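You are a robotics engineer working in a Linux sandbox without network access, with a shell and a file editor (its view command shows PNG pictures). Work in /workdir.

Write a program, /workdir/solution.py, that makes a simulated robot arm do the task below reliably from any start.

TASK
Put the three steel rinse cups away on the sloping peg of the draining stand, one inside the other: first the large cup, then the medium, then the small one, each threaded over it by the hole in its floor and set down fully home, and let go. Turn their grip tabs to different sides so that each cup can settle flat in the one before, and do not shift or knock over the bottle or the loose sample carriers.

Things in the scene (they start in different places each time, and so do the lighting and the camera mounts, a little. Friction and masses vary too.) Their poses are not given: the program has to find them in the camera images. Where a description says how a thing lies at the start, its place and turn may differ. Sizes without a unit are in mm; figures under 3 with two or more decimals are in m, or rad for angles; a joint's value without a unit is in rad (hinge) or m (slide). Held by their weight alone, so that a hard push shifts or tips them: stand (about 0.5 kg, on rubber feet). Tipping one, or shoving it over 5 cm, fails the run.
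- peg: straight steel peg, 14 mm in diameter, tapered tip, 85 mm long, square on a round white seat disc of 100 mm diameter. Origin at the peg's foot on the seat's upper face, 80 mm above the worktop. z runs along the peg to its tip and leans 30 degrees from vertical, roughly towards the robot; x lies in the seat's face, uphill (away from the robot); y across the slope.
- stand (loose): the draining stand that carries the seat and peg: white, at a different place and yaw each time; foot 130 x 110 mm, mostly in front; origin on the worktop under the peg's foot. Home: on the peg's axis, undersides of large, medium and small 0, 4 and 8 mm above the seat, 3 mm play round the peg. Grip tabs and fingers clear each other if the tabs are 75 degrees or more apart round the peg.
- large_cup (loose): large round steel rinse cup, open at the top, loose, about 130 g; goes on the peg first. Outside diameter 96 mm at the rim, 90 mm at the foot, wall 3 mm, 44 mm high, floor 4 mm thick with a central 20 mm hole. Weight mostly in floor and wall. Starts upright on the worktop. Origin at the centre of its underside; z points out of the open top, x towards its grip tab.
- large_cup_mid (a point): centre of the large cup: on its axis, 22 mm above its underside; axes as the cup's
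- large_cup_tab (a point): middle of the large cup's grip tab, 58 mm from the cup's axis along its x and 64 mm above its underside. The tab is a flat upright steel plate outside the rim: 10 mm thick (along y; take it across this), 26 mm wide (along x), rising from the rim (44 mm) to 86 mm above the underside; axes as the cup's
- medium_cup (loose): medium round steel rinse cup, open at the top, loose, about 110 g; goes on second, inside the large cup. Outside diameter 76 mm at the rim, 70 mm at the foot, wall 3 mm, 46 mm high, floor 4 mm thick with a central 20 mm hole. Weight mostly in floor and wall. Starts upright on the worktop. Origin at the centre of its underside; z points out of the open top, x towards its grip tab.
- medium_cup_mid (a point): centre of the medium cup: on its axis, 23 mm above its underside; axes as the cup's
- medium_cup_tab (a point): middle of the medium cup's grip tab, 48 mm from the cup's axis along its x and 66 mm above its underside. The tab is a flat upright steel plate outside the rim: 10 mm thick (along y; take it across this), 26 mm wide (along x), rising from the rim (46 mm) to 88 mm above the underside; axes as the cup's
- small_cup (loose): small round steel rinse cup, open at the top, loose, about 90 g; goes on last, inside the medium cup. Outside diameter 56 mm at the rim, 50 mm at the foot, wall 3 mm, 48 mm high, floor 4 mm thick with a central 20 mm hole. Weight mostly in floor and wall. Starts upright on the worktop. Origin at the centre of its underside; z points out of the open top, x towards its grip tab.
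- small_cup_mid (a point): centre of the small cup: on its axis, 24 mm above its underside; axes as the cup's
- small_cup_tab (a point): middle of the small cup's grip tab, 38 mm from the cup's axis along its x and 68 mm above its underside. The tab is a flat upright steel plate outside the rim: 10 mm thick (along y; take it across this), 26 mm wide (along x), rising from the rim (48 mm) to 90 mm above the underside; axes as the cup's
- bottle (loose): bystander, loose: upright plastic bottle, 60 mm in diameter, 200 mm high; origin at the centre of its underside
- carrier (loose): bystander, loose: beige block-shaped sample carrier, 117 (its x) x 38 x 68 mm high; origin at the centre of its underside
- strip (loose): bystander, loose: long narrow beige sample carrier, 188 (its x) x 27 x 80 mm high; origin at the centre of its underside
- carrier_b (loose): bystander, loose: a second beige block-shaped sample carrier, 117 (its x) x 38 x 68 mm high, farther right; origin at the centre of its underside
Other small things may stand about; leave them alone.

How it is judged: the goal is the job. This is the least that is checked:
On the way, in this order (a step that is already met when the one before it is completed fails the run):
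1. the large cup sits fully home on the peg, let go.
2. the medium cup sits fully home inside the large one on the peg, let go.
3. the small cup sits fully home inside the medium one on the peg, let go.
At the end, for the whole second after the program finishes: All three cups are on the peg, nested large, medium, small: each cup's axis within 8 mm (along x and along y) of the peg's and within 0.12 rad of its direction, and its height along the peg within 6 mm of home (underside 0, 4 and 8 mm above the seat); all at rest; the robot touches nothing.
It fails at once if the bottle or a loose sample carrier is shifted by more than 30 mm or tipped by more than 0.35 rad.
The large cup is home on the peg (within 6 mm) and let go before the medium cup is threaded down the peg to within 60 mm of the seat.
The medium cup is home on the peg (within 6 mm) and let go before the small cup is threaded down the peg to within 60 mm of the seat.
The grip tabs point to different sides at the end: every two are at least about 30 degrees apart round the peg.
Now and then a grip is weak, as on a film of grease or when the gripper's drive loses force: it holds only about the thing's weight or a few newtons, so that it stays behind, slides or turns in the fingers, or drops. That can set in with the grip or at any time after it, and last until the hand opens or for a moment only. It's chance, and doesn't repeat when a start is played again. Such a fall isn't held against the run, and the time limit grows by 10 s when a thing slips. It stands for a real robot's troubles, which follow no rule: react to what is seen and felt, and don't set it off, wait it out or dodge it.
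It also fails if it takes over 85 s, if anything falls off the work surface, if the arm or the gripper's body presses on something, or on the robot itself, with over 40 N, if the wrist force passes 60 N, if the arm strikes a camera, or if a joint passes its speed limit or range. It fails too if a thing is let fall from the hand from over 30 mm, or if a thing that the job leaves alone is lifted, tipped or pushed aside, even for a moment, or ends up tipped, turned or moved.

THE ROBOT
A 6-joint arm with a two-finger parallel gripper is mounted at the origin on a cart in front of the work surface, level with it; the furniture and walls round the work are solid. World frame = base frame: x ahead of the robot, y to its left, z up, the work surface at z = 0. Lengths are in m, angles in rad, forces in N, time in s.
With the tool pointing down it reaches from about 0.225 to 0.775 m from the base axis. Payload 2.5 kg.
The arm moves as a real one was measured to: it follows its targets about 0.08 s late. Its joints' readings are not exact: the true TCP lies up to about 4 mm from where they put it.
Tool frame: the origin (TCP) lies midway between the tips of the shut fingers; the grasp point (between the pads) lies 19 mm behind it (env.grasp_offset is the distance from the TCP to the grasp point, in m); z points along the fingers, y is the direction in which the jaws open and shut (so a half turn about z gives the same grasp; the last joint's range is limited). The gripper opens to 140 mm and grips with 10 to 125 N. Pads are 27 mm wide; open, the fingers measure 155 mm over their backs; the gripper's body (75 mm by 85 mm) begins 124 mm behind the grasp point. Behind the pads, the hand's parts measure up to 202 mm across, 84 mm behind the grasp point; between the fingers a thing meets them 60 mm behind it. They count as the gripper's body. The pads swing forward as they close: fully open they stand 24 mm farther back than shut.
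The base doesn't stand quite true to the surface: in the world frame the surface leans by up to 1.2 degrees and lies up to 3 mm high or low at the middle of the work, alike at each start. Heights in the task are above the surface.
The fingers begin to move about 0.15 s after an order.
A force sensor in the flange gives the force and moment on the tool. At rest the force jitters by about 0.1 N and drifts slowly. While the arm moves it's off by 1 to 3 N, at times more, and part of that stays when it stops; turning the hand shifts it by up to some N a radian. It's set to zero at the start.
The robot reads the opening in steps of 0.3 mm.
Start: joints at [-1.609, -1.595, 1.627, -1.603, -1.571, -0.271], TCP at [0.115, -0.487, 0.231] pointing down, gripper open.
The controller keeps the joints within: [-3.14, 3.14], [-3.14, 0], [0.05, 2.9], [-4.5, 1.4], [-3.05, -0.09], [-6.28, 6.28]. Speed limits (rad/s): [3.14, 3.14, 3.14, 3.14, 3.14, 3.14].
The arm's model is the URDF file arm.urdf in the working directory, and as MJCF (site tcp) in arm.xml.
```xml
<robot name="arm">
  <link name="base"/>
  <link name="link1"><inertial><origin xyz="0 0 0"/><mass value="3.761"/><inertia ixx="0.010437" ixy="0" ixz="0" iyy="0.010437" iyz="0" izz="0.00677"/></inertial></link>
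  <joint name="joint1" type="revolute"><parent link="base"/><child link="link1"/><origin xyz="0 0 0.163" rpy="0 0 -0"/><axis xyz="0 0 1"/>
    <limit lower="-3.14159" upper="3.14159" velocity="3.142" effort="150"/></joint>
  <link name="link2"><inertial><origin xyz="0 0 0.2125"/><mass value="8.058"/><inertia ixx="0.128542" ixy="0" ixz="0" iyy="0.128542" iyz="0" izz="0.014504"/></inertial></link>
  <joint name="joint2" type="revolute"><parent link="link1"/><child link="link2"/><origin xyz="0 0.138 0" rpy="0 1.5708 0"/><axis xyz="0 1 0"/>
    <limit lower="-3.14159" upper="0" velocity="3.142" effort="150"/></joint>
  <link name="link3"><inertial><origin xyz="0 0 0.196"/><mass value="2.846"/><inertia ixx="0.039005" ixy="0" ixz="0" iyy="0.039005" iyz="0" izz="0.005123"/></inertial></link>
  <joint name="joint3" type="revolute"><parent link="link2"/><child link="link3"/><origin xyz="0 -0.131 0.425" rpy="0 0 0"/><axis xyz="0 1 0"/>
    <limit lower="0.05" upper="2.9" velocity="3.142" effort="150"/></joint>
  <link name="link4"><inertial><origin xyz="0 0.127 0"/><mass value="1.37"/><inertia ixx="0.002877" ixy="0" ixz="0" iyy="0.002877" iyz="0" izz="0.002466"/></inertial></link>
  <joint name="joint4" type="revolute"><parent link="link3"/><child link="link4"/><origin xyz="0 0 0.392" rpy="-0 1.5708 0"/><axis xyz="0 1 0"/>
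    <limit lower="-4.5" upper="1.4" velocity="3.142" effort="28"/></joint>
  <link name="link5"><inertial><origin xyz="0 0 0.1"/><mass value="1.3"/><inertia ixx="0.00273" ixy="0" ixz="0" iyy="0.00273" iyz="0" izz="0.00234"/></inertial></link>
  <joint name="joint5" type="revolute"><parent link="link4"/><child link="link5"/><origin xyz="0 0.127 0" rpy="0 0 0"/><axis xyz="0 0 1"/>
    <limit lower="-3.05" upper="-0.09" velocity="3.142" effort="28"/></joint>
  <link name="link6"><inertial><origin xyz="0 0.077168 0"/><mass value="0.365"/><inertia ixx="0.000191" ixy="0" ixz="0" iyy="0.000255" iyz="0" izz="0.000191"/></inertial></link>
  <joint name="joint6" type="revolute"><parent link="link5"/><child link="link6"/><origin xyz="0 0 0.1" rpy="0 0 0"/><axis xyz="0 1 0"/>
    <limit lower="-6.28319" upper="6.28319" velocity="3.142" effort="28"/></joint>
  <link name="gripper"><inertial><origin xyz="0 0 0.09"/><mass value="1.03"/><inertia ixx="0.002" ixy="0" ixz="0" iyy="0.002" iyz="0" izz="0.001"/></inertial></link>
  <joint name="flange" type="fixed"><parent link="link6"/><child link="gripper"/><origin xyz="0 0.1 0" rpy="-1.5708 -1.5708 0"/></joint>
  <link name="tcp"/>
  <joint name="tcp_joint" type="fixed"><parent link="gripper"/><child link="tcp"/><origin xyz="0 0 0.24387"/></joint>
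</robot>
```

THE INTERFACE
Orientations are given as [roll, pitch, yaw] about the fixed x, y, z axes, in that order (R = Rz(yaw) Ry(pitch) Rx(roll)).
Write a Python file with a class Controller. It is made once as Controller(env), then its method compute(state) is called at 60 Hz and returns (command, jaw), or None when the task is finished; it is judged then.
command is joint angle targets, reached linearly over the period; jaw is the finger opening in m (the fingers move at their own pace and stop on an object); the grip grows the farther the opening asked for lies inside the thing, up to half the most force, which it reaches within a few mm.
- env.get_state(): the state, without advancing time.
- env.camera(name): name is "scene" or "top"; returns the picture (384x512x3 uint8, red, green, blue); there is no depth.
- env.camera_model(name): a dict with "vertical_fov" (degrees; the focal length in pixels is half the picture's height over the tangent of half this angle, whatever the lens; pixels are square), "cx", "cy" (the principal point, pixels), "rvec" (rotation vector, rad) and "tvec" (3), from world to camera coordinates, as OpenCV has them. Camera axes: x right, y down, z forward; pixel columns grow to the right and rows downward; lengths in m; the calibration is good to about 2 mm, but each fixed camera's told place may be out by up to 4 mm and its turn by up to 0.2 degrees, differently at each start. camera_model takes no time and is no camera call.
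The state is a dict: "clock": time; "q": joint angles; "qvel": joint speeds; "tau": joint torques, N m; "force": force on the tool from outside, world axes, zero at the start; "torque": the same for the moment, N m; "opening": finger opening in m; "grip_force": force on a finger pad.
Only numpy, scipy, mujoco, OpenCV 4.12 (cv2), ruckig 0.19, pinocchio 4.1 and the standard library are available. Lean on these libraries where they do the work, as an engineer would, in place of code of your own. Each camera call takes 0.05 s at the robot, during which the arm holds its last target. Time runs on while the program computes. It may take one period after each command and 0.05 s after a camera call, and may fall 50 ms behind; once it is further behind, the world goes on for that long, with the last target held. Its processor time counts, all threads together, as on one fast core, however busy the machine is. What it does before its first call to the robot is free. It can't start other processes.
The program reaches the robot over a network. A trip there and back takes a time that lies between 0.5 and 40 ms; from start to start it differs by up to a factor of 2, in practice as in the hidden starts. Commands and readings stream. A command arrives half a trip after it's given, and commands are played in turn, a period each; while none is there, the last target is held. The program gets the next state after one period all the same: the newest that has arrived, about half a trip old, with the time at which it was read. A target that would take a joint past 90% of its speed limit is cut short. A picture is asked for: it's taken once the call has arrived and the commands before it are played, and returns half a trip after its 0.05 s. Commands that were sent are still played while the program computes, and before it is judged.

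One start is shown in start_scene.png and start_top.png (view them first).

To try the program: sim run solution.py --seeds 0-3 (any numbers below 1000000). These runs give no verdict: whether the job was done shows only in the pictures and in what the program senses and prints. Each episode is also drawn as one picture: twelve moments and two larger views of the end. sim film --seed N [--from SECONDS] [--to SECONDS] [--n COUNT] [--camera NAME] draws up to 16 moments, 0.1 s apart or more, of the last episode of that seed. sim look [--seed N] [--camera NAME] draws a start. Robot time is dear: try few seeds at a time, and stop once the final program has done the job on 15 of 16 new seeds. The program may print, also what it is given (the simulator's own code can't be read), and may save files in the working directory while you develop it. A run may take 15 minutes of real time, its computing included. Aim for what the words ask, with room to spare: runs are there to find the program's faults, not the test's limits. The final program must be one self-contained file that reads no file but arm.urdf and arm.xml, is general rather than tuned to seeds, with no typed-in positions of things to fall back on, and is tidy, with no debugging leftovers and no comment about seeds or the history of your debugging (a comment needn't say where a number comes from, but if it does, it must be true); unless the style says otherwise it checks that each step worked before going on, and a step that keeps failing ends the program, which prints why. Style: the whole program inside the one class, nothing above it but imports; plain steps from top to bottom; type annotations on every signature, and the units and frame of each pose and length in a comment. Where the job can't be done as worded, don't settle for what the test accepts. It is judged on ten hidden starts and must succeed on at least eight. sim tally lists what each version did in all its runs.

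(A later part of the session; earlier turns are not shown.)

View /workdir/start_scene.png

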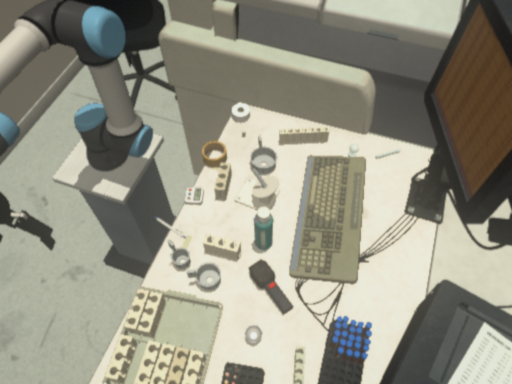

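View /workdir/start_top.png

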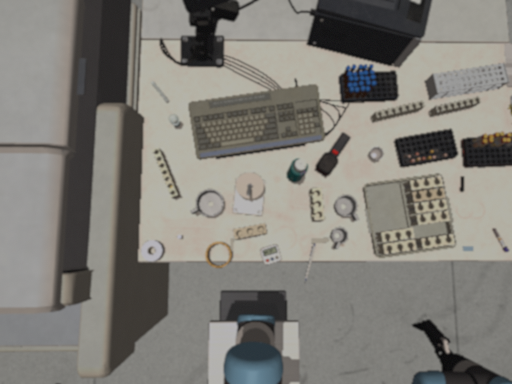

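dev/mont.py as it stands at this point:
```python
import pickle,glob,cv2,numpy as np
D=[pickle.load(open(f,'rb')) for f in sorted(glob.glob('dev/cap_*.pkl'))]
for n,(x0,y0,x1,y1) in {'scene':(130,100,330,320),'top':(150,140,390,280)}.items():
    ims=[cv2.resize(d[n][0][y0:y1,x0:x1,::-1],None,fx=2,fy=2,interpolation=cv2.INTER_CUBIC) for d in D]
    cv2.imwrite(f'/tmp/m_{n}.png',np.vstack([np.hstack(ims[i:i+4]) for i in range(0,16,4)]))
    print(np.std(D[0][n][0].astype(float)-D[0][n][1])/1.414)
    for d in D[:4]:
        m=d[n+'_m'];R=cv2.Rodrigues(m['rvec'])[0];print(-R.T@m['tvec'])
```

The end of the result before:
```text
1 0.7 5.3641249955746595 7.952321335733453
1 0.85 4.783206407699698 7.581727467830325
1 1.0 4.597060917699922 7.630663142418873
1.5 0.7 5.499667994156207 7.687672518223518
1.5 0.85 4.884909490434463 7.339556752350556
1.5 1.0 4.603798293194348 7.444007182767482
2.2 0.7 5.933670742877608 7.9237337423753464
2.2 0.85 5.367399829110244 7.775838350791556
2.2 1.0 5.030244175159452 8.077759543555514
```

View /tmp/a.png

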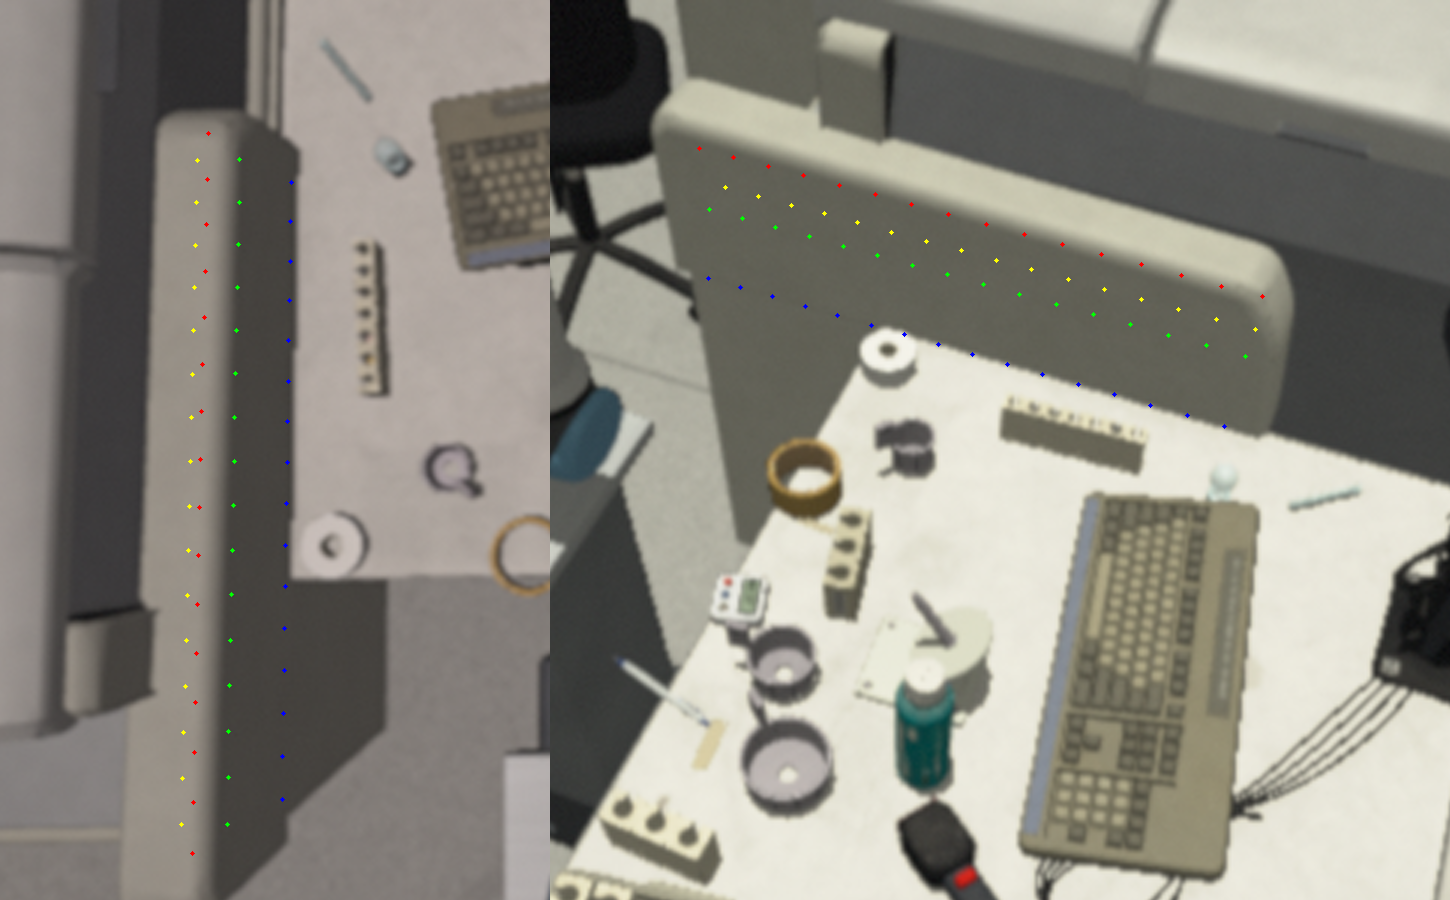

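```bash
cd /workdir; cat > solution.py <<'E'
"""Nest three rinse cups on the sloping peg of a draining stand."""
from collections import deque
from collections.abc import Generator, Sequence
from itertools import product
from typing import Any

import cv2
import mujoco
import numpy as np
from scipy import ndimage
from scipy.interpolate import CubicSpline
from scipy.spatial.transform import Rotation


class Controller:
    """Finds things by comparing the pictures with a ray-cast model, then picks, aims and threads.

    Lengths are in m, angles in rad, forces in N, times in s. A pose is a 4x4 matrix in the world
    frame unless a comment names another frame. The "hand" frame is the tool frame turned over:
    origin at the TCP, z up towards the wrist, y along the jaws' travel.
    `seen` holds one pose per camera for each thing, so the cameras' own errors stay in it and
    cancel when the held cup is compared with the peg.
    """

    PERIOD = 1 / 60  # s
    CAMERAS = ("top", "scene")
    # Rim radius (m), wall height (m), underside above the seat when home (m),
    # and the tab's turn round the peg away from downhill (rad).
    CUPS = {"large": (0.048, 0.044, 0.000, 0.0),
            "medium": (0.038, 0.046, 0.004, -1.45),
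            "small": (0.028, 0.048, 0.008, 1.45)}
    PEG_LENGTH = 0.085  # m, along the peg from the seat
    HOVER = 0.108  # m, along the peg from the seat to the underside of the cup being aimed
    TRAVEL = 0.275  # m, world z of the TCP at which a held cup clears the bottle
    PARTITION = 0.41  # m, world y of the face of the fixed partition on the left
    GAP = 0.036  # m, jaw opening round a tab
    TRIES = 4

    def __init__(self, env: Any) -> None:
        cv2.setNumThreads(1)
        self.env = env
        self.arm = mujoco.MjModel.from_xml_path("arm.xml")
        self.arm_data = mujoco.MjData(self.arm)
        self.peg = self.pose([0, 0, 0.08], [0, -np.pi / 6, 0])  # peg in the stand's frame
        self.build_scene()
        # Candidate places on the worktop within reach: world x, y, z in m.
        x, y = np.meshgrid(np.arange(0.33, 0.75, 0.003), np.arange(-0.45, 0.40, 0.003), indexing="ij")
        self.grid = np.stack([x, y, 0 * x], -1)
        self.cameras = [self.read_camera_model(name) for name in self.CAMERAS]
        self.seen: dict[str, np.ndarray] = {}
        self.light = np.zeros(2)  # world dx/dz, dy/dz towards the lamp
        self.level = 0.0  # m, how much too high the two cameras together place things
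        self.state = env.get_state()
        self.forces = deque([np.zeros(3)], maxlen=12)  # N, world axes
        self.q = np.array(self.state["q"], float)  # rad, joint targets
        self.jaw = self.GAP
        self.flip = self.pose([0, 0, 0], [np.pi, 0, 0])  # hand in the tool frame
        if self.hand(self.q)[0, 0] < 0:
            self.flip = self.pose([0, 0, 0], [0, np.pi, 0])
        self.script = self.job()

    def compute(self, state: dict[str, Any]) -> tuple[np.ndarray, float] | None:
        self.state = state
        self.forces.append(np.asarray(state["force"]))
        try:
            next(self.script)
        except StopIteration:
            return None
        except RuntimeError as reason:
            print(f"Stopped: {reason}")
            return None
        return self.q.copy(), self.jaw

    # ------------------------------------------------------------------ the job

    def job(self) -> Generator[None, None, None]:
        self.take_pictures()
        self.find_bottle()
        self.find_stand()
        for name in self.CUPS:
            self.find_cup(name)
        self.level = 0.85 * np.mean([self.seen[name][:, 2, 3] for name in ("stand", *self.CUPS)])
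        yield
        for name in self.CUPS:
            yield from self.put_away(name)
        print("All three cups are home.")

    def put_away(self, name: str) -> Generator[None, None, None]:
        for _ in range(self.TRIES):
            start = self.on_worktop(name)
            grip = self.choose_grip(name, start)  # hand in the cup's frame
            yield from self.pick(start @ grip)
            yield from self.carry(self.on_peg(name, self.HOVER) @ grip)
            held = yield from self.aim(name, grip)
            if held is not None:
                yield from self.thread(name, held)
            yield from self.let_go()
            yield from self.stand_back()
            if self.is_home(name):
                return
            self.find_cup(name)
        raise RuntimeError(f"the {name} cup is not home after {self.TRIES} tries")

    def choose_grip(self, name: str, cup: np.ndarray) -> np.ndarray:
        """Hand in the cup's frame: on the tab, leaning as little as clears bottle and partition."""
        radius, height = self.CUPS[name][:2]
        # Outline of the part-open hand, m in the hand frame.
        outline = np.array([[x * i, y * j, z, 1] for x, y, z in (
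            (0.015, 0.030, 0.03), (0.020, 0.052, 0.10), (0.020, 0.062, 0.14), (0.020, 0.068, 0.19),
            (0.038, 0.043, 0.145)) for i in (-1, 1) for j in np.linspace(-1, 1, 5)])
        bottle = self.seen["bottle"][0, :2, 3]
        options = []
        for roll, pitch in product(np.radians(np.arange(-10, 11, 2)), np.radians([-10, 0, 10, 20])):
            grip = self.pose([radius + 0.011, 0, height + 0.012], [roll, -pitch, np.pi])
            points = outline @ (cup @ grip).T
            to_bottle = np.linalg.norm(points[points[:, 2] < 0.215, :2] - bottle, axis=1).min() - 0.03
            room = min(to_bottle, self.PARTITION - points[:, 1].max(), 0.012)
            options.append((room - 0.03 * abs(roll) - 0.015 * abs(pitch), grip))
        return max(options, key=lambda option: option[0])[1]

    def pick(self, grasp: np.ndarray) -> Generator[None, None, bool]:
        self.jaw = self.GAP
        yield from self.move([self.at_height(self.hand(self.q), 0.24), self.at_height(grasp, 0.24),
                              self.shifted(grasp, [0, 0, 0.045])])
        if not (yield from self.slide(grasp, 0.08, 6.0)):
            return False
        yield from self.wait(0.1)
        self.jaw = 0.0
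        yield from self.wait(0.7)
        return self.holding()

    def carry(self, goal: np.ndarray) -> Generator[None, None, bool]:
        """Lift, cross on the robot's side of the bottle and come down at the hand pose `goal`."""
        up, over = self.at_height(self.hand(self.q), self.TRAVEL), self.at_height(goal, self.TRAVEL)
        route = [up, over, goal]
        bottle = self.seen["bottle"][0, :3, 3]
        share = (bottle[1] - up[1, 3]) / (over[1, 3] - up[1, 3] + 1e-9)
        if 0.1 < share < 0.9:
            via = self.coordinates(up) * (1 - share) + self.coordinates(over) * share
            if abs(via[0] + 0.03 - bottle[0]) < 0.11:
                via[0] = bottle[0] - 0.14
                route.insert(1, self.pose(via[:3], via[3:]))
        yield from self.move(route)
        return self.holding()

    def aim(self, name: str, grip: np.ndarray) -> Generator[None, None, np.ndarray | None]:
        """Measure the held cup against the peg; returns the hand in the cup's frame."""
        yield from self.wait(0.25)
        hand = self.hand(self.state["q"])
        self.take_pictures()
        self.seen["hand"] = self.as_seen(hand)
        pivot = self.pose([0, 0, self.env.grasp_offset])  # between the pads, in the hand frame
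        options = [self.match(name, self.as_seen(
            hand @ pivot @ self.pose([0, 0, 0], [0, turn, 0]) @ np.linalg.inv(grip @ pivot)))
            for turn in np.radians(np.arange(-20, 81, 10))]
        poses, quality = self.refine(name, max(options, key=lambda option: option[1])[0], axes=[1])
        del self.seen["hand"]
        held = np.linalg.inv(self.from_seen(poses)) @ hand
        change = self.coordinates(np.linalg.inv(grip) @ held)
        print(f"{self.state['clock']:.1f} {name} aim", round(quality, 2), (change[:3] * 1000).round(1), np.degrees(change[3:]).round(1))
        yield
        return held if quality > 0.3 else None

    def thread(self, name: str, grip: np.ndarray) -> Generator[None, None, bool]:
        home = self.CUPS[name][2]
        yield from self.move([self.on_peg(name, self.PEG_LENGTH + 0.008) @ grip])
        yield from self.wait(0.2)
        for height, speed, limit in ((self.PEG_LENGTH - 0.016, 0.025, 4.0), (home + 0.008, 0.05, 6.0)):
            if not (yield from self.slide(self.on_peg(name, height) @ grip, speed, limit)):
                print("blocked", height)
                return False
        r = yield from self.slide(self.on_peg(name, home - 0.005) @ grip, 0.015, 3.0)
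        print("seat", r, 1000 * (np.linalg.inv(self.on_peg(name, home) @ grip) @ self.hand(self.q))[:3, 3])
        return True

    def let_go(self) -> Generator[None, None, None]:
        self.jaw = 0.028
        yield from self.wait(0.55)
        yield from self.move([self.hand(self.q) @ self.pose([0, 0, 0.07])])

    def stand_back(self) -> Generator[None, None, None]:
        """Take the arm out of both cameras' way and take new pictures."""
        yield from self.move([self.at_height(self.hand(self.q), 0.24), self.pose([0.33, 0, 0.27])])
        self.take_pictures()

    def is_home(self, name: str) -> bool:
        home = self.on_peg(name, self.CUPS[name][2])
        self.seen[name], quality = self.refine(name, self.as_seen(home), axes=[2])
        before = self.seen["stand"]
        self.seen["stand"], q2 = self.refine("stand", self.seen["stand"], axes=[])
        error = self.coordinates(np.linalg.inv(home) @ self.from_seen(self.seen[name]))
        print(f"{self.state['clock']:.1f} {name} home", round(quality, 2), (error[:3] * 1000).round(1), np.degrees(error[3:]).round(1),
              "stand", round(q2, 2), ((self.seen["stand"] - before)[:, :3, 3].mean(0) * 1000).round(1))
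        return True

    # ------------------------------------------------------------------ poses

    @staticmethod
    def pose(position: Sequence[float], angles: Sequence[float] = (0, 0, 0)) -> np.ndarray:
        """Pose from a position (m) and roll, pitch, yaw (rad)."""
        matrix = np.eye(4)
        matrix[:3, :3] = Rotation.from_euler("xyz", angles).as_matrix()
        matrix[:3, 3] = position
        return matrix

    @staticmethod
    def coordinates(pose: np.ndarray) -> np.ndarray:
        """Position (m) and roll, pitch, yaw (rad) of a pose."""
        return np.r_[pose[:3, 3], Rotation.from_matrix(pose[:3, :3]).as_euler("xyz")]

    def shifted(self, pose: np.ndarray, offset: Sequence[float]) -> np.ndarray:
        """The pose moved by `offset` (m, world axes)."""
        return self.pose(offset) @ pose

    def at_height(self, pose: np.ndarray, z: float) -> np.ndarray:
        """The pose raised to at least world height `z` (m)."""
        return self.shifted(pose, [0, 0, max(z - pose[2, 3], 0)])

    def on_worktop(self, name: str) -> np.ndarray:
        """World pose of a thing on the worktop, whose height is known better than it is seen."""
        pose = self.seen[name][0].copy()
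        pose[2, 3] = self.seen[name][:, 2, 3].mean() - self.level
        across, eyes = self.sight_lines(self.seen[name][:, :3, 3])
        target = sum(a @ eye for a, eye in zip(across, eyes)) - sum(across)[:, 2] * pose[2, 3]
        pose[:2, 3] = np.linalg.solve(sum(across)[:2, :2], target[:2])
        return pose

    def on_peg(self, name: str, height: float) -> np.ndarray:
        """World pose of a cup on the peg's axis, its underside `height` (m) above the seat."""
        return self.on_worktop("stand") @ self.peg @ self.pose([0, 0, height], [0, 0, np.pi + self.CUPS[name][3]])

    def as_seen(self, pose: np.ndarray) -> np.ndarray:
        """Where each camera shows a world pose that is near the stand."""
        return self.seen["stand"] @ np.linalg.inv(self.on_worktop("stand")) @ pose

    def from_seen(self, poses: np.ndarray) -> np.ndarray:
        """World pose of a thing that the cameras show near the stand."""
        return (self.on_worktop("stand") @ np.linalg.inv(self.seen["stand"]) @ poses).mean(0)

    # ------------------------------------------------------------------ motion

    def hand(self, q: np.ndarray) -> np.ndarray:
        """World pose of the hand at joint angles `q`."""
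        self.arm_data.qpos[:] = q
        mujoco.mj_kinematics(self.arm, self.arm_data)
        tool = np.eye(4)
        tool[:3, :3] = self.arm_data.site_xmat[0].reshape(3, 3)
        tool[:3, 3] = self.arm_data.site_xpos[0]
        return tool @ self.flip

    def joints(self, goal: np.ndarray, q: np.ndarray) -> np.ndarray:
        """Joint angles near `q` that put the hand at the world pose `goal`."""
        jacobian = np.zeros((6, 6))
        for _ in range(30):
            now = self.hand(q)
            error = np.r_[goal[:3, 3] - now[:3, 3], cv2.Rodrigues(goal[:3, :3] @ now[:3, :3].T)[0].ravel()]
            if np.abs(error).max() < 2e-5:
                return q
            mujoco.mj_comPos(self.arm, self.arm_data)
            mujoco.mj_jacSite(self.arm, self.arm_data, jacobian[:3], jacobian[3:], 0)
            step = np.linalg.solve(jacobian.T @ jacobian + 1e-5 * np.eye(6), jacobian.T @ error)
            q = np.clip(q + np.clip(step, -0.3, 0.3), *(self.arm.jnt_range + [0.03, -0.03]).T)
        raise RuntimeError(f"the arm cannot reach {goal[:3, 3].round(3)}")

    def move(self, route: list[np.ndarray]) -> Generator[None, None, None]:
        """Take the hand through world poses in straight minimum-jerk legs with rounded corners."""
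        points = np.array([self.coordinates(pose) for pose in (self.hand(self.q), *route)])
        legs = np.diff(points, axis=0)
        length, turn = np.linalg.norm(legs[:, :3], axis=1), np.linalg.norm(legs[:, 3:], axis=1)
        spans = np.max([np.sqrt(length * 2.6), length * 2.6, np.sqrt(turn * 0.7), turn * 0.8], 0) + 0.02  # s
        starts = np.r_[0, np.cumsum(spans[:-1] - 0.3 * np.minimum(spans[:-1], spans[1:]))]
        times = np.linspace(0, starts[-1] + spans[-1], 12 * len(legs) + 1)
        phase = np.clip((times[:, None] - starts) / spans, 0, 1)
        knots = [self.q]
        for point in (points[0] + (phase**3 * (10 - 15 * phase + 6 * phase**2)) @ legs)[1:]:
            knots.append(self.joints(self.pose(point[:3], point[3:]), knots[-1]))
        path = CubicSpline(times, knots, bc_type="clamped")
        stretch = max(1.0, np.abs(path(times, 1)).max() / 2.4)  # keeps the joints under 2.4 rad/s
        for time in np.linspace(0, times[-1], int(times[-1] * stretch / self.PERIOD) + 2)[1:]:
            self.q = path(time)
            yield

    def slide(self, goal: np.ndarray, speed: float, limit: float) -> Generator[None, None, bool]:
        """Go straight to `goal` at `speed` (m/s); stop and return False if resisted by `limit` (N)."""
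        start = self.hand(self.q)
        way = goal[:3, 3] - start[:3, 3]
        length = np.linalg.norm(way)
        rest = np.mean(self.forces, 0)
        for share in np.linspace(0, 1, int(length / speed / self.PERIOD) + 2)[1:]:
            self.q = self.joints(self.shifted(start, way * share), self.q)
            yield
            if (rest - np.mean(list(self.forces)[-2:], 0)) @ way / length > limit:
                reached = (self.hand(self.state["q"]) - start)[:3, 3] @ way / length**2
                self.q = self.joints(self.shifted(start, way * min(reached, share)), self.q)
                return False
        return True

    def wait(self, seconds: float) -> Generator[None, None, None]:
        for _ in range(round(seconds / self.PERIOD)):
            yield

    def holding(self) -> bool:
        """Whether the shut jaws stand a tab's thickness apart."""
        return 0.006 < self.state["opening"] < 0.014

    # ------------------------------------------------------------------ finding things

    def take_pictures(self) -> None:
        self.colour = [self.env.camera(name).astype(np.float32) for name in self.CAMERAS]
        self.grey = [cv2.cvtColor(picture, cv2.COLOR_RGB2GRAY) for picture in self.colour]

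    def find_bottle(self) -> None:
        """The bottle is the upright blue-green column."""
        score = 0
        for camera, picture in enumerate(self.colour):
            red, green, blue = np.moveaxis(picture, -1, 0)
            tint = cv2.GaussianBlur(np.clip((np.minimum(green, blue) - red) / (green + 20), 0, 0.3), (0, 0), 4)
            score += sum(self.sample(camera, tint, self.grid + [0, 0, z]) for z in np.arange(0.02, 0.15, 0.03))
        self.seen["bottle"] = np.array([self.pose(self.grid[self.peaks(score, 1)[0]])] * 2)

    def find_stand(self) -> None:
        """Look for a dark bar on an even disc, then fit the stand and the light's direction."""
        yaws = np.radians(np.arange(-40, 41, 10))
        seat_points = [(self.peg @ [r * np.cos(a), r * np.sin(a), 0, 1])[:3]
                       for r in (0.018, 0.034) for a in np.arange(10) * np.pi / 5]
        score = np.ones((len(yaws), *self.grid.shape[:2]))
        for camera, picture in enumerate(self.grey):
            seat = np.array([self.sample(camera, picture, self.grid + point) for point in seat_points])
            shade = np.median(seat, 0)
            uneven = np.abs(seat - shade).mean(0) + 0.04 * np.percentile(shade, 75)
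            for layer, yaw in zip(score, yaws):
                peg = self.pose([0, 0, 0], [0, 0, yaw]) @ self.peg
                bar = np.array([self.sample(camera, picture, self.grid + (peg @ [0, 0, h, 1])[:3])
                                for h in np.arange(0.005, 0.07, 0.015)])
                layer *= ndimage.maximum_filter(np.maximum(shade - bar.mean(0), 0) / (uneven + bar.std(0) / 2), 5)
        best = ndimage.gaussian_filter(score.max(0), 1)
        lights = [slope * np.array([np.cos(a), np.sin(a)])
                  for slope, count in ((0, 1), (0.2, 6), (0.45, 10), (0.75, 12), (1.15, 14))
                  for a in np.arange(count) * 2 * np.pi / count]
        options = []
        for cell in self.peaks(best, 5):
            guess = self.pose(self.grid[cell], [0, 0, yaws[score[:, cell[0], cell[1]].argmax()]])
            self.light = np.zeros(2)
            poses, _ = self.refine("stand", np.array([guess] * 2), [2], (1, 1, 1))
            self.light = max(lights, key=lambda light: self.quality("stand", poses, light))
            poses, quality = self.refine("stand", poses, [2], (1, 1, 1, 1), with_light=True)
            options.append((quality, poses, self.light))
            if quality > 0.5:
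                break
        quality, poses, self.light = max(options, key=lambda option: option[0])
        if quality < 0.35:
            raise RuntimeError("the stand is not to be seen")
        self.seen["stand"], quality = self.refine("stand", poses, [2], (2, 2), with_light=True)

    def find_cup(self, name: str) -> None:
        """Match a tabless cup all over the worktop, then search for the tab and fit the whole."""
        score = np.zeros((2, *self.grid.shape[:2]), np.float32)
        others, self.seen = self.seen, {}
        for rows, columns, camera in product(np.array_split(range(score.shape[1]), 2),
                                             np.array_split(range(score.shape[2]), 5), range(2)):
            tile = self.grid[np.ix_(rows, columns)]
            score[camera][np.ix_(rows, columns)] = self.correlate(
                camera, name, self.pose(tile.mean((0, 1))), tile, tabs=False)
        self.seen = others
        best = ndimage.gaussian_filter(ndimage.maximum_filter(score, (1, 3, 3)).mean(0), 0.7)
        options = []
        for cell in self.peaks(best, 4):
            poses, _ = self.refine(name, np.array([self.pose(self.grid[cell])] * 2), [], (1, 1, 1))
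            options.append(self.find_tab(name, poses))
            if options[-1][1] > 0.6:
                break
        poses, quality = max(options, key=lambda option: option[1])
        if quality < 0.4:
            raise RuntimeError(f"the {name} cup is not to be seen upright on the worktop")
        self.seen[name] = poses

    def find_tab(self, name: str, poses: np.ndarray) -> tuple[np.ndarray, float]:
        """Turn a cup about its axis to where it fits best."""
        turns = [poses @ self.pose([0, 0, 0], [0, 0, yaw]) for yaw in np.arange(24) * np.pi / 12]
        best = max(turns, key=lambda turned: self.quality(name, turned, self.light))
        return self.refine(name, best, [2])

    def match(self, name: str, poses: np.ndarray) -> tuple[np.ndarray, float]:
        """Shift each camera's pose by up to 15 mm to where its picture correlates best."""
        steps = np.arange(-0.015, 0.016, 0.0015)
        offsets = np.stack([*np.meshgrid(steps, steps), np.zeros((len(steps),) * 2)], -1)
        poses, total = poses.copy(), 0.0
        for camera, pose in enumerate(poses):
            score = self.correlate(camera, name, pose, pose[:3, 3] + offsets)
            pose[:3, 3] += offsets.reshape(-1, 3)[score.argmax()]
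            total += score.max() / 2
        return poses, total

    def correlate(self, camera: int, name: str, pose: np.ndarray, places: np.ndarray,
                  tabs: bool = True) -> np.ndarray:
        """Correlation of the picture with the thing drawn at `pose` and moved to each world place."""
        window = self.window(camera, name, pose)
        layers = self.render(camera, name, pose, self.light, window, 1, tabs)
        corners = self.project(camera, places) - self.project(camera, pose[:3, 3]) + [window[1].start, window[0].start]
        low = np.maximum(corners.min((0, 1)).astype(int) - 2, 0)
        high = corners.max((0, 1)).astype(int) + 3 + len(layers)
        score = cv2.matchTemplate(self.grey[camera][low[1]:high[1], low[0]:high[0]], layers[..., 2].copy(),
                                  cv2.TM_CCOEFF_NORMED, mask=self.region(layers).astype(np.float32))
        score = np.nan_to_num(score, posinf=0, neginf=0)
        return cv2.remap(score, (corners - low).astype(np.float32), None, cv2.INTER_LINEAR)

    def refine(self, name: str, poses: np.ndarray, axes: list[int], samplings: Sequence[int] = (1, 1, 2, 2),
               with_light: bool = False) -> tuple[np.ndarray, float]:
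        """Gauss-Newton fit of a thing's place in each picture and of its turn about its own `axes`.

        Takes one step for each entry of `samplings` (rays per pixel width). Returns the pose for
        each camera and the fit's quality.
        """
        unit = 0.06  # rad of turn, or slope of the light, per unit of step
        extra = len(axes) + 2 * with_light
        for sampling in samplings:
            normal, gradient, pixel_moves = 1e-3 * np.eye(4 + extra), np.zeros(4 + extra), []
            for camera, pose in enumerate(poses):
                matrix, eye = self.cameras[camera]
                moves = np.linalg.inv(matrix).T[:2] * (matrix[2] @ (pose[:3, 3] - eye))  # m per pixel, world axes
                pixel_moves.append(moves)
                trials = [(self.shifted(pose, move / sampling), self.light) for move in moves]
                trials += [(pose @ self.pose([0, 0, 0], unit * np.eye(3)[axis]), self.light) for axis in axes]
                trials += [(pose, self.light + unit * change) for change in np.eye(2) if with_light]
                window = self.window(camera, name, pose)
                layers = self.render(camera, name, pose, self.light, window, sampling)
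                region = self.region(layers)
                picture, basis = self.grey[camera][window][region], layers[region][:, 3:]
                gains, weights, _ = self.fit_shading(layers[region], picture)
                slopes = np.stack([(self.render(camera, name, *trial, window, sampling)[region][:, 3:] - basis) @ gains
                                   for trial in trials], -1)
                slopes[:, :2] *= sampling
                slopes -= basis @ self.regress(basis, slopes, weights)
                index = np.r_[2 * camera, 2 * camera + 1, 4:4 + extra]
                normal[np.ix_(index, index)] += slopes.T * weights @ slopes
                gradient[index] += slopes.T * weights @ (picture - basis @ gains)
            step = np.clip(np.linalg.solve(normal, gradient), -1.5, 1.5)
            turn = np.zeros(3)
            turn[axes] = unit * step[4:4 + len(axes)]
            poses = poses @ self.pose([0, 0, 0], turn)
            poses[:, :3, 3] = self.triangulate(poses[:, :3, 3] + [step[:2] @ pixel_moves[0], step[2:4] @ pixel_moves[1]])
            if with_light:
                self.light = self.light + unit * step[-2:]
        return poses, self.quality(name, poses, self.light)

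    def quality(self, name: str, poses: np.ndarray, light: np.ndarray) -> float:
        """Share of the contrast round a thing that the model explains, from 0 to 1."""
        costs = np.full(2, 1e-9)
        for camera, pose in enumerate(poses):
            window = self.window(camera, name, pose)
            layers = self.render(camera, name, pose, light, window, 1)
            region = self.region(layers)
            costs += self.fit_shading(layers[region], self.grey[camera][window][region])[2]
        return 1 - costs[0] / costs[1]

    def fit_shading(self, layers: np.ndarray, picture: np.ndarray) -> tuple[np.ndarray, np.ndarray, np.ndarray]:
        """Robust brightness of each layer; also pixel weights and the cost with and without the model."""
        if len(picture) < 30:
            return np.zeros(layers.shape[1] - 3), np.zeros(len(picture)), np.zeros(2)
        basis, typical = layers[:, 3:], layers[:, 2]
        white = np.percentile(picture / (typical + 0.01), 65)
        misfit = (picture / white - typical) / 0.2
        for _ in range(3):
            gains = self.regress(basis, picture, 1 / (1 + misfit**2) ** 2 if _ == 0 else 1 / (1 + misfit**2))
            misfit = (picture - basis @ gains) / (0.05 * white)
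        contrast = (picture - np.median(picture)) / (0.05 * white)
        return gains, 1 / (1 + misfit**2), np.log1p(np.square([misfit, contrast])).mean(1)

    @staticmethod
    def regress(basis: np.ndarray, values: np.ndarray, weights: np.ndarray) -> np.ndarray:
        weighted = basis.T * weights.astype(float)
        return np.linalg.solve(weighted @ basis + 0.02 * np.eye(len(weighted)), weighted @ values)

    @staticmethod
    def region(layers: np.ndarray) -> np.ndarray:
        """Pixels on or just round the drawn thing that neither the bottle nor the hand hides."""
        near = cv2.dilate(layers[..., 0], cv2.getStructuringElement(cv2.MORPH_ELLIPSE, (7, 7)))
        return (near > 0.5) & (layers[..., 1] < 0.05)

    @staticmethod
    def peaks(score: np.ndarray, count: int) -> list[tuple[int, int]]:
        cells = np.argwhere(score == ndimage.maximum_filter(score, 15))
        return [tuple(cell) for cell in cells[np.argsort(-score[tuple(cells.T)])[:count]]]

    # ------------------------------------------------------------------ cameras and the drawn scene

    def read_camera_model(self, name: str) -> tuple[np.ndarray, np.ndarray]:
        """Matrix from world directions to homogeneous pixels, and the camera's world place (m)."""
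        model = self.env.camera_model(name)
        rotation = cv2.Rodrigues(np.asarray(model["rvec"], float))[0]
        focal = 192 / np.tan(np.radians(model["vertical_fov"]) / 2)
        lens = np.array([[focal, 0, model["cx"]], [0, focal, model["cy"]], [0, 0, 1]])
        return lens @ rotation, -rotation.T @ model["tvec"]

    def project(self, camera: int, points: np.ndarray) -> np.ndarray:
        """Pixel column and row of world points (m)."""
        matrix, eye = self.cameras[camera]
        pixels = (points - eye) @ matrix.T
        return pixels[..., :2] / pixels[..., 2:]

    def sample(self, camera: int, picture: np.ndarray, points: np.ndarray) -> np.ndarray:
        return cv2.remap(picture, self.project(camera, points).astype(np.float32), None, cv2.INTER_LINEAR)

    def sight_lines(self, points: np.ndarray) -> tuple[list[np.ndarray], list[np.ndarray]]:
        """For each camera's world point (m): the projector across its line of sight, and the camera's place."""
        eyes = [eye for _, eye in self.cameras]
        return [np.eye(3) - np.outer(ray, ray) / (ray @ ray) for ray in points - eyes], eyes

    def triangulate(self, points: np.ndarray) -> np.ndarray:
        """Slide each camera's world point (m) along its line of sight to where the lines pass closest."""
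        across, eyes = self.sight_lines(points)
        middle = np.linalg.solve(sum(across), sum(a @ eye for a, eye in zip(across, eyes)))
        return np.array([middle - a @ (middle - eye) for a, eye in zip(across, eyes)])

    def window(self, camera: int, name: str, pose: np.ndarray) -> tuple[slice, slice]:
        """Square of pixel rows and columns that holds a thing."""
        # A ball round the thing: centre in its own frame and radius, m.
        centre, radius = ([-0.02, 0, 0.06], 0.108) if name == "stand" else ([0.012, 0, 0.038], self.CUPS[name][0] + 0.038)
        point = (pose @ [*centre, 1])[:3]
        matrix, eye = self.cameras[camera]
        half = int(radius * np.linalg.norm(np.cross(matrix[0], matrix[2])) / (matrix[2] @ (point - eye))) + 2
        column, row = np.clip(self.project(camera, point).round().astype(int), half, [511 - half, 383 - half])
        return slice(row - half, row + half + 1), slice(column - half, column + half + 1)

    def build_scene(self) -> None:
        """Shapes for ray casting; sizes and places in m, in each thing's own frame."""
        spec = mujoco.MjSpec()
        bodies = {name: spec.worldbody.add_body(name=name, mocap=True)
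                  for name in ("worktop", "stand", "bottle", "hand", *self.CUPS)}
        box, cylinder = {"type": mujoco.mjtGeom.mjGEOM_BOX}, {"type": mujoco.mjtGeom.mjGEOM_CYLINDER}
        lean = Rotation.from_matrix(self.peg[:3, :3]).as_quat(scalar_first=True)
        peg = self.lathe(spec, "peg", [(0.001, 0), (0.007, 0), (0.007, 0.067), (0.0025, 0.085), (0.001, 0.085)], 10)
        shapes = [("worktop", "worktop", dict(box, size=[0.6, 0.6, 0.01], pos=[0, 0, -0.0102])),
                  ("stand", "peg", dict(peg, pos=self.peg[:3, 3], quat=lean)),
                  ("stand", "seat", dict(cylinder, size=[0.05, 0.002, 0], pos=(self.peg @ [0, 0, -0.002, 1])[:3], quat=lean)),
                  ("stand", "foot", dict(box, size=[0.065, 0.055, 0.002], pos=[-0.03, 0, 0.006])),
                  ("stand", "foot", dict(box, size=[0.015, 0.024, 0.028], pos=[0.006, 0, 0.033])),
                  ("bottle", "blind", dict(cylinder, size=[0.03, 0.08, 0], pos=[0, 0, 0.08])),
                  ("bottle", "blind", dict(cylinder, size=[0.02, 0.02, 0], pos=[0, 0, 0.18])),
                  ("hand", "blind", dict(box, size=[0.016, 0.018, 0.04], pos=[0, 0, 0.038])),
                  ("hand", "blind", dict(box, size=[0.02, 0.04, 0.03], pos=[0, 0, 0.1])),
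                  ("hand", "blind", dict(box, size=[0.02, 0.06, 0.04], pos=[0, 0, 0.16])),
                  ("hand", "blind", dict(cylinder, size=[0.043, 0.12, 0], pos=[0, 0, 0.265]))]
        for name, (radius, height, _, _) in self.CUPS.items():
            profile = [(0.01, 0), (radius - 0.003, 0), (radius, height), (radius - 0.003, height),
                       (radius - 0.006, 0.004), (0.01, 0.004)]
            shapes.append((name, name, self.lathe(spec, name, profile, 20)))
            shapes.append((name, name, dict(box, size=[0.013, 0.005, 0.021], pos=[radius + 0.01, 0, height + 0.021], group=1)))
        shapes.sort(key=lambda shape: list(bodies).index(shape[0]))
        for body, _, shape in shapes:
            bodies[body].add_geom(contype=0, conaffinity=0, **shape)
        self.scene = spec.compile()
        self.scene_data = mujoco.MjData(self.scene)
        # By geom number; the last entry is for rays that hit nothing.
        self.body_of = np.array([shape[0] for shape in shapes] + ["worktop"])
        self.part_of = np.array([shape[1] for shape in shapes] + ["worktop"])

    @staticmethod
    def lathe(spec: mujoco.MjSpec, name: str, profile: list[tuple[float, float]], sides: int) -> dict[str, Any]:
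        """Add the mesh made by turning a closed (radius, z) profile in m about z."""
        swell = 1 + np.pi**2 / (3 * sides**2)  # gives the polygon the circle's mean radius
        vertices = [[swell * r * np.cos(a), swell * r * np.sin(a), z]
                    for r, z in profile for a in np.arange(sides) * 2 * np.pi / sides]
        a = np.arange(len(vertices)).reshape(-1, sides)
        b, c, d = np.roll(a, -1, 1), np.roll(a, (-1, -1), (0, 1)), np.roll(a, -1, 0)
        spec.add_mesh(name=name, uservert=np.ravel(vertices), userface=np.stack([a, b, c, a, c, d], -1).ravel())
        return {"type": mujoco.mjtGeom.mjGEOM_MESH, "meshname": name}

    def cast(self, origin: np.ndarray, rays: np.ndarray, tabs: bool) -> tuple[np.ndarray, np.ndarray, np.ndarray]:
        """Geom hit, distance in ray lengths and world normal, for rays from a world point (m)."""
        geoms, reach, normals = np.zeros(len(rays), np.int32), np.zeros(len(rays)), np.zeros(rays.size)
        mujoco.mj_multiRay(self.scene, self.scene_data, origin, rays.ravel(), np.uint8([1, tabs, 0, 0, 0, 0]),
                           True, -1, geoms, reach, normals, len(rays), 50.0)
        return geoms, reach, normals.reshape(-1, 3)

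    def render(self, camera: int, name: str, pose: np.ndarray, light: np.ndarray, window: tuple[slice, slice],
               sampling: int, tabs: bool = True) -> np.ndarray:
        """Draw a thing at a world pose among the others, as layers blurred like the pictures.

        Layer 0 covers the thing, 1 covers what hides it, 2 is the typical brightness; the picture
        is close to some weighted sum of the rest.
        """
        placed = {other: poses[camera] for other, poses in self.seen.items()} | {name: pose}
        placed["worktop"] = self.pose((pose if pose[2, 3] < 0.03 else placed["stand"])[:3, 3])
        self.scene_data.mocap_pos[:] = [0, 0, -5]
        for body, matrix in placed.items():
            index = self.scene.body(body).mocapid[0]
            self.scene_data.mocap_pos[index] = matrix[:3, 3]
            mujoco.mju_mat2Quat(self.scene_data.mocap_quat[index], matrix[:3, :3].ravel())
        mujoco.mj_kinematics(self.scene, self.scene_data)
        mujoco.mj_comPos(self.scene, self.scene_data)

        matrix, eye = self.cameras[camera]
        rows, columns = np.meshgrid(*[(np.arange(side.start * sampling, side.stop * sampling) + 0.5) / sampling - 0.5
                                      for side in window], indexing="ij")
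        rays = np.stack([columns, rows, np.ones_like(rows)], -1).reshape(-1, 3) @ np.linalg.inv(matrix).T
        geoms, reach, normals = self.cast(eye, rays, tabs)
        lamp = pose[:3, 3] + 10 * np.r_[light, 1]
        lit = self.cast(lamp, eye + rays * reach[:, None] - lamp, tabs)[1] > 1 - 5e-5
        sun = np.maximum(normals @ np.r_[light, 1], 0) * lit

        steel = ("peg", *self.CUPS)
        typical = np.where(np.isin(self.part_of, steel), 0.78, 1)[geoms] * (0.5 + 0.12 * normals[:, 2] + 0.38 * sun)
        layers = [(self.body_of == name)[geoms], (self.part_of == "blind")[geoms], typical]
        for part in ("worktop", "seat", "foot", *steel):
            body = self.body_of[self.part_of == part][0]
            if body in placed and np.linalg.norm((placed[body] - pose)[:2, 3]) < 0.2:
                cover = (self.part_of == part)[geoms]
                layers += [cover, cover * sun]
                if part != "worktop":
                    layers += [cover * normals[:, axis] for axis in (range(3) if part in steel else [2])]
        image = np.stack(layers, -1, dtype=np.float32).reshape(*rows.shape, -1)
        size = len(rows) // sampling
        image = image.reshape(size, sampling, size, sampling, -1).mean((1, 3))
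        return cv2.GaussianBlur(image, (0, 0), 0.9)
E
cat > dev/t6.py <<'E'
import sys,pickle,glob,time;sys.path.insert(0,'.')
import numpy as np,cv2
from solution import Controller
from multiprocessing import Pool
np.set_printoptions(precision=4,suppress=True,linewidth=200)
class Env:
    grasp_offset=.0188
    def __init__(s,d): s.d=d
    def camera_model(s,n): return s.d[n+'_m']
    def camera(s,n): return s.d[n][0]
    def get_state(s): return s.d['st']
def one(f):
    d=pickle.load(open(f,'rb'));c=Controller(Env(d));t=time.process_time();next(c.script);txt=f'{time.process_time()-t:.1f}s L={c.light} b={c.seen["bottle"][0,:2,3]}\n'
    for n in ('stand',*c.CUPS):
        T=c.on_worktop(n);txt+=f'  {n:6} q={c.quality(n,c.seen[n],c.light):.2f} {T[:3,3]} {c.seen[n][:,2,3].mean():.4f} {(np.degrees(c.coordinates(T)[5])+90)%360-90-180*(n!="stand"):.1f}'
        if n!='stand': txt+=f' {np.degrees(c.coordinates(c.choose_grip(n,T))[3:5]).round()}'
        txt+='\n'
    return txt
if __name__=='__main__':
    for i,r in enumerate(Pool(4).map(one,sorted(glob.glob('dev/cap_*.pkl')))): print(i,r,end='')
E
OMP_NUM_THREADS=1 python dev/t6.py
```

```text
multiprocessing.pool.RemoteTraceback: 
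"""
Traceback (most recent call last):
  File "/workdir/dev/t6.py", line 13, in one
    d=pickle.load(open(f,'rb'));c=Controller(Env(d));t=time.process_time();next(c.script);txt=f'{time.process_time()-t:.1f}s L={c.light} b={c.seen["bottle"][0,:2,3]}\n'
                                                                           ~~~~^^^^^^^^^^
  File "/workdir/solution.py", line 81, in job
    self.find_cup(name)
    ~~~~~~~~~~~~~^^^^^^
  File "/workdir/solution.py", line 368, in find_cup
    poses, _ = self.refine(name, np.array([self.pose(self.grid[cell])] * 2), [], (1, 1, 1))
               ~~~~~~~~~~~^^^^^^^^^^^^^^^^^^^^^^^^^^^^^^^^^^^^^^^^^^^^^^^^^^^^^^^^^^^^^^^^^
  File "/workdir/solution.py", line 430, in refine
    slopes = np.stack([(self.render(camera, name, *trial, window, sampling)[region][:, 3:] - basis) @ gains
                        ~~~~~~~~~~~~~~~~~~~~~~~~~~~~~~~~~~~~~~~~~~~~~~~~~~~~~~~~~~~~~~~~~~~^~~~~~~
ValueError: operands could not be broadcast together with shapes (989,7) (989,18) 
"""

The above exception was the direct cause of the following exception:

Traceback (most recent call last):
  File "/workdir/dev/t6.py", line 20, in <module>
    for i,r in enumerate(Pool(4).map(one,sorted(glob.glob('dev/cap_*.pkl')))): print(i,r,end='')
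                         ~~~~~~~~~~~^^^^^^^^^^^^^^^^^^^^^^^^^^^^^^^^^^^^^^^^
ValueError: operands could not be broadcast together with shapes (989,7) (989,18)
```

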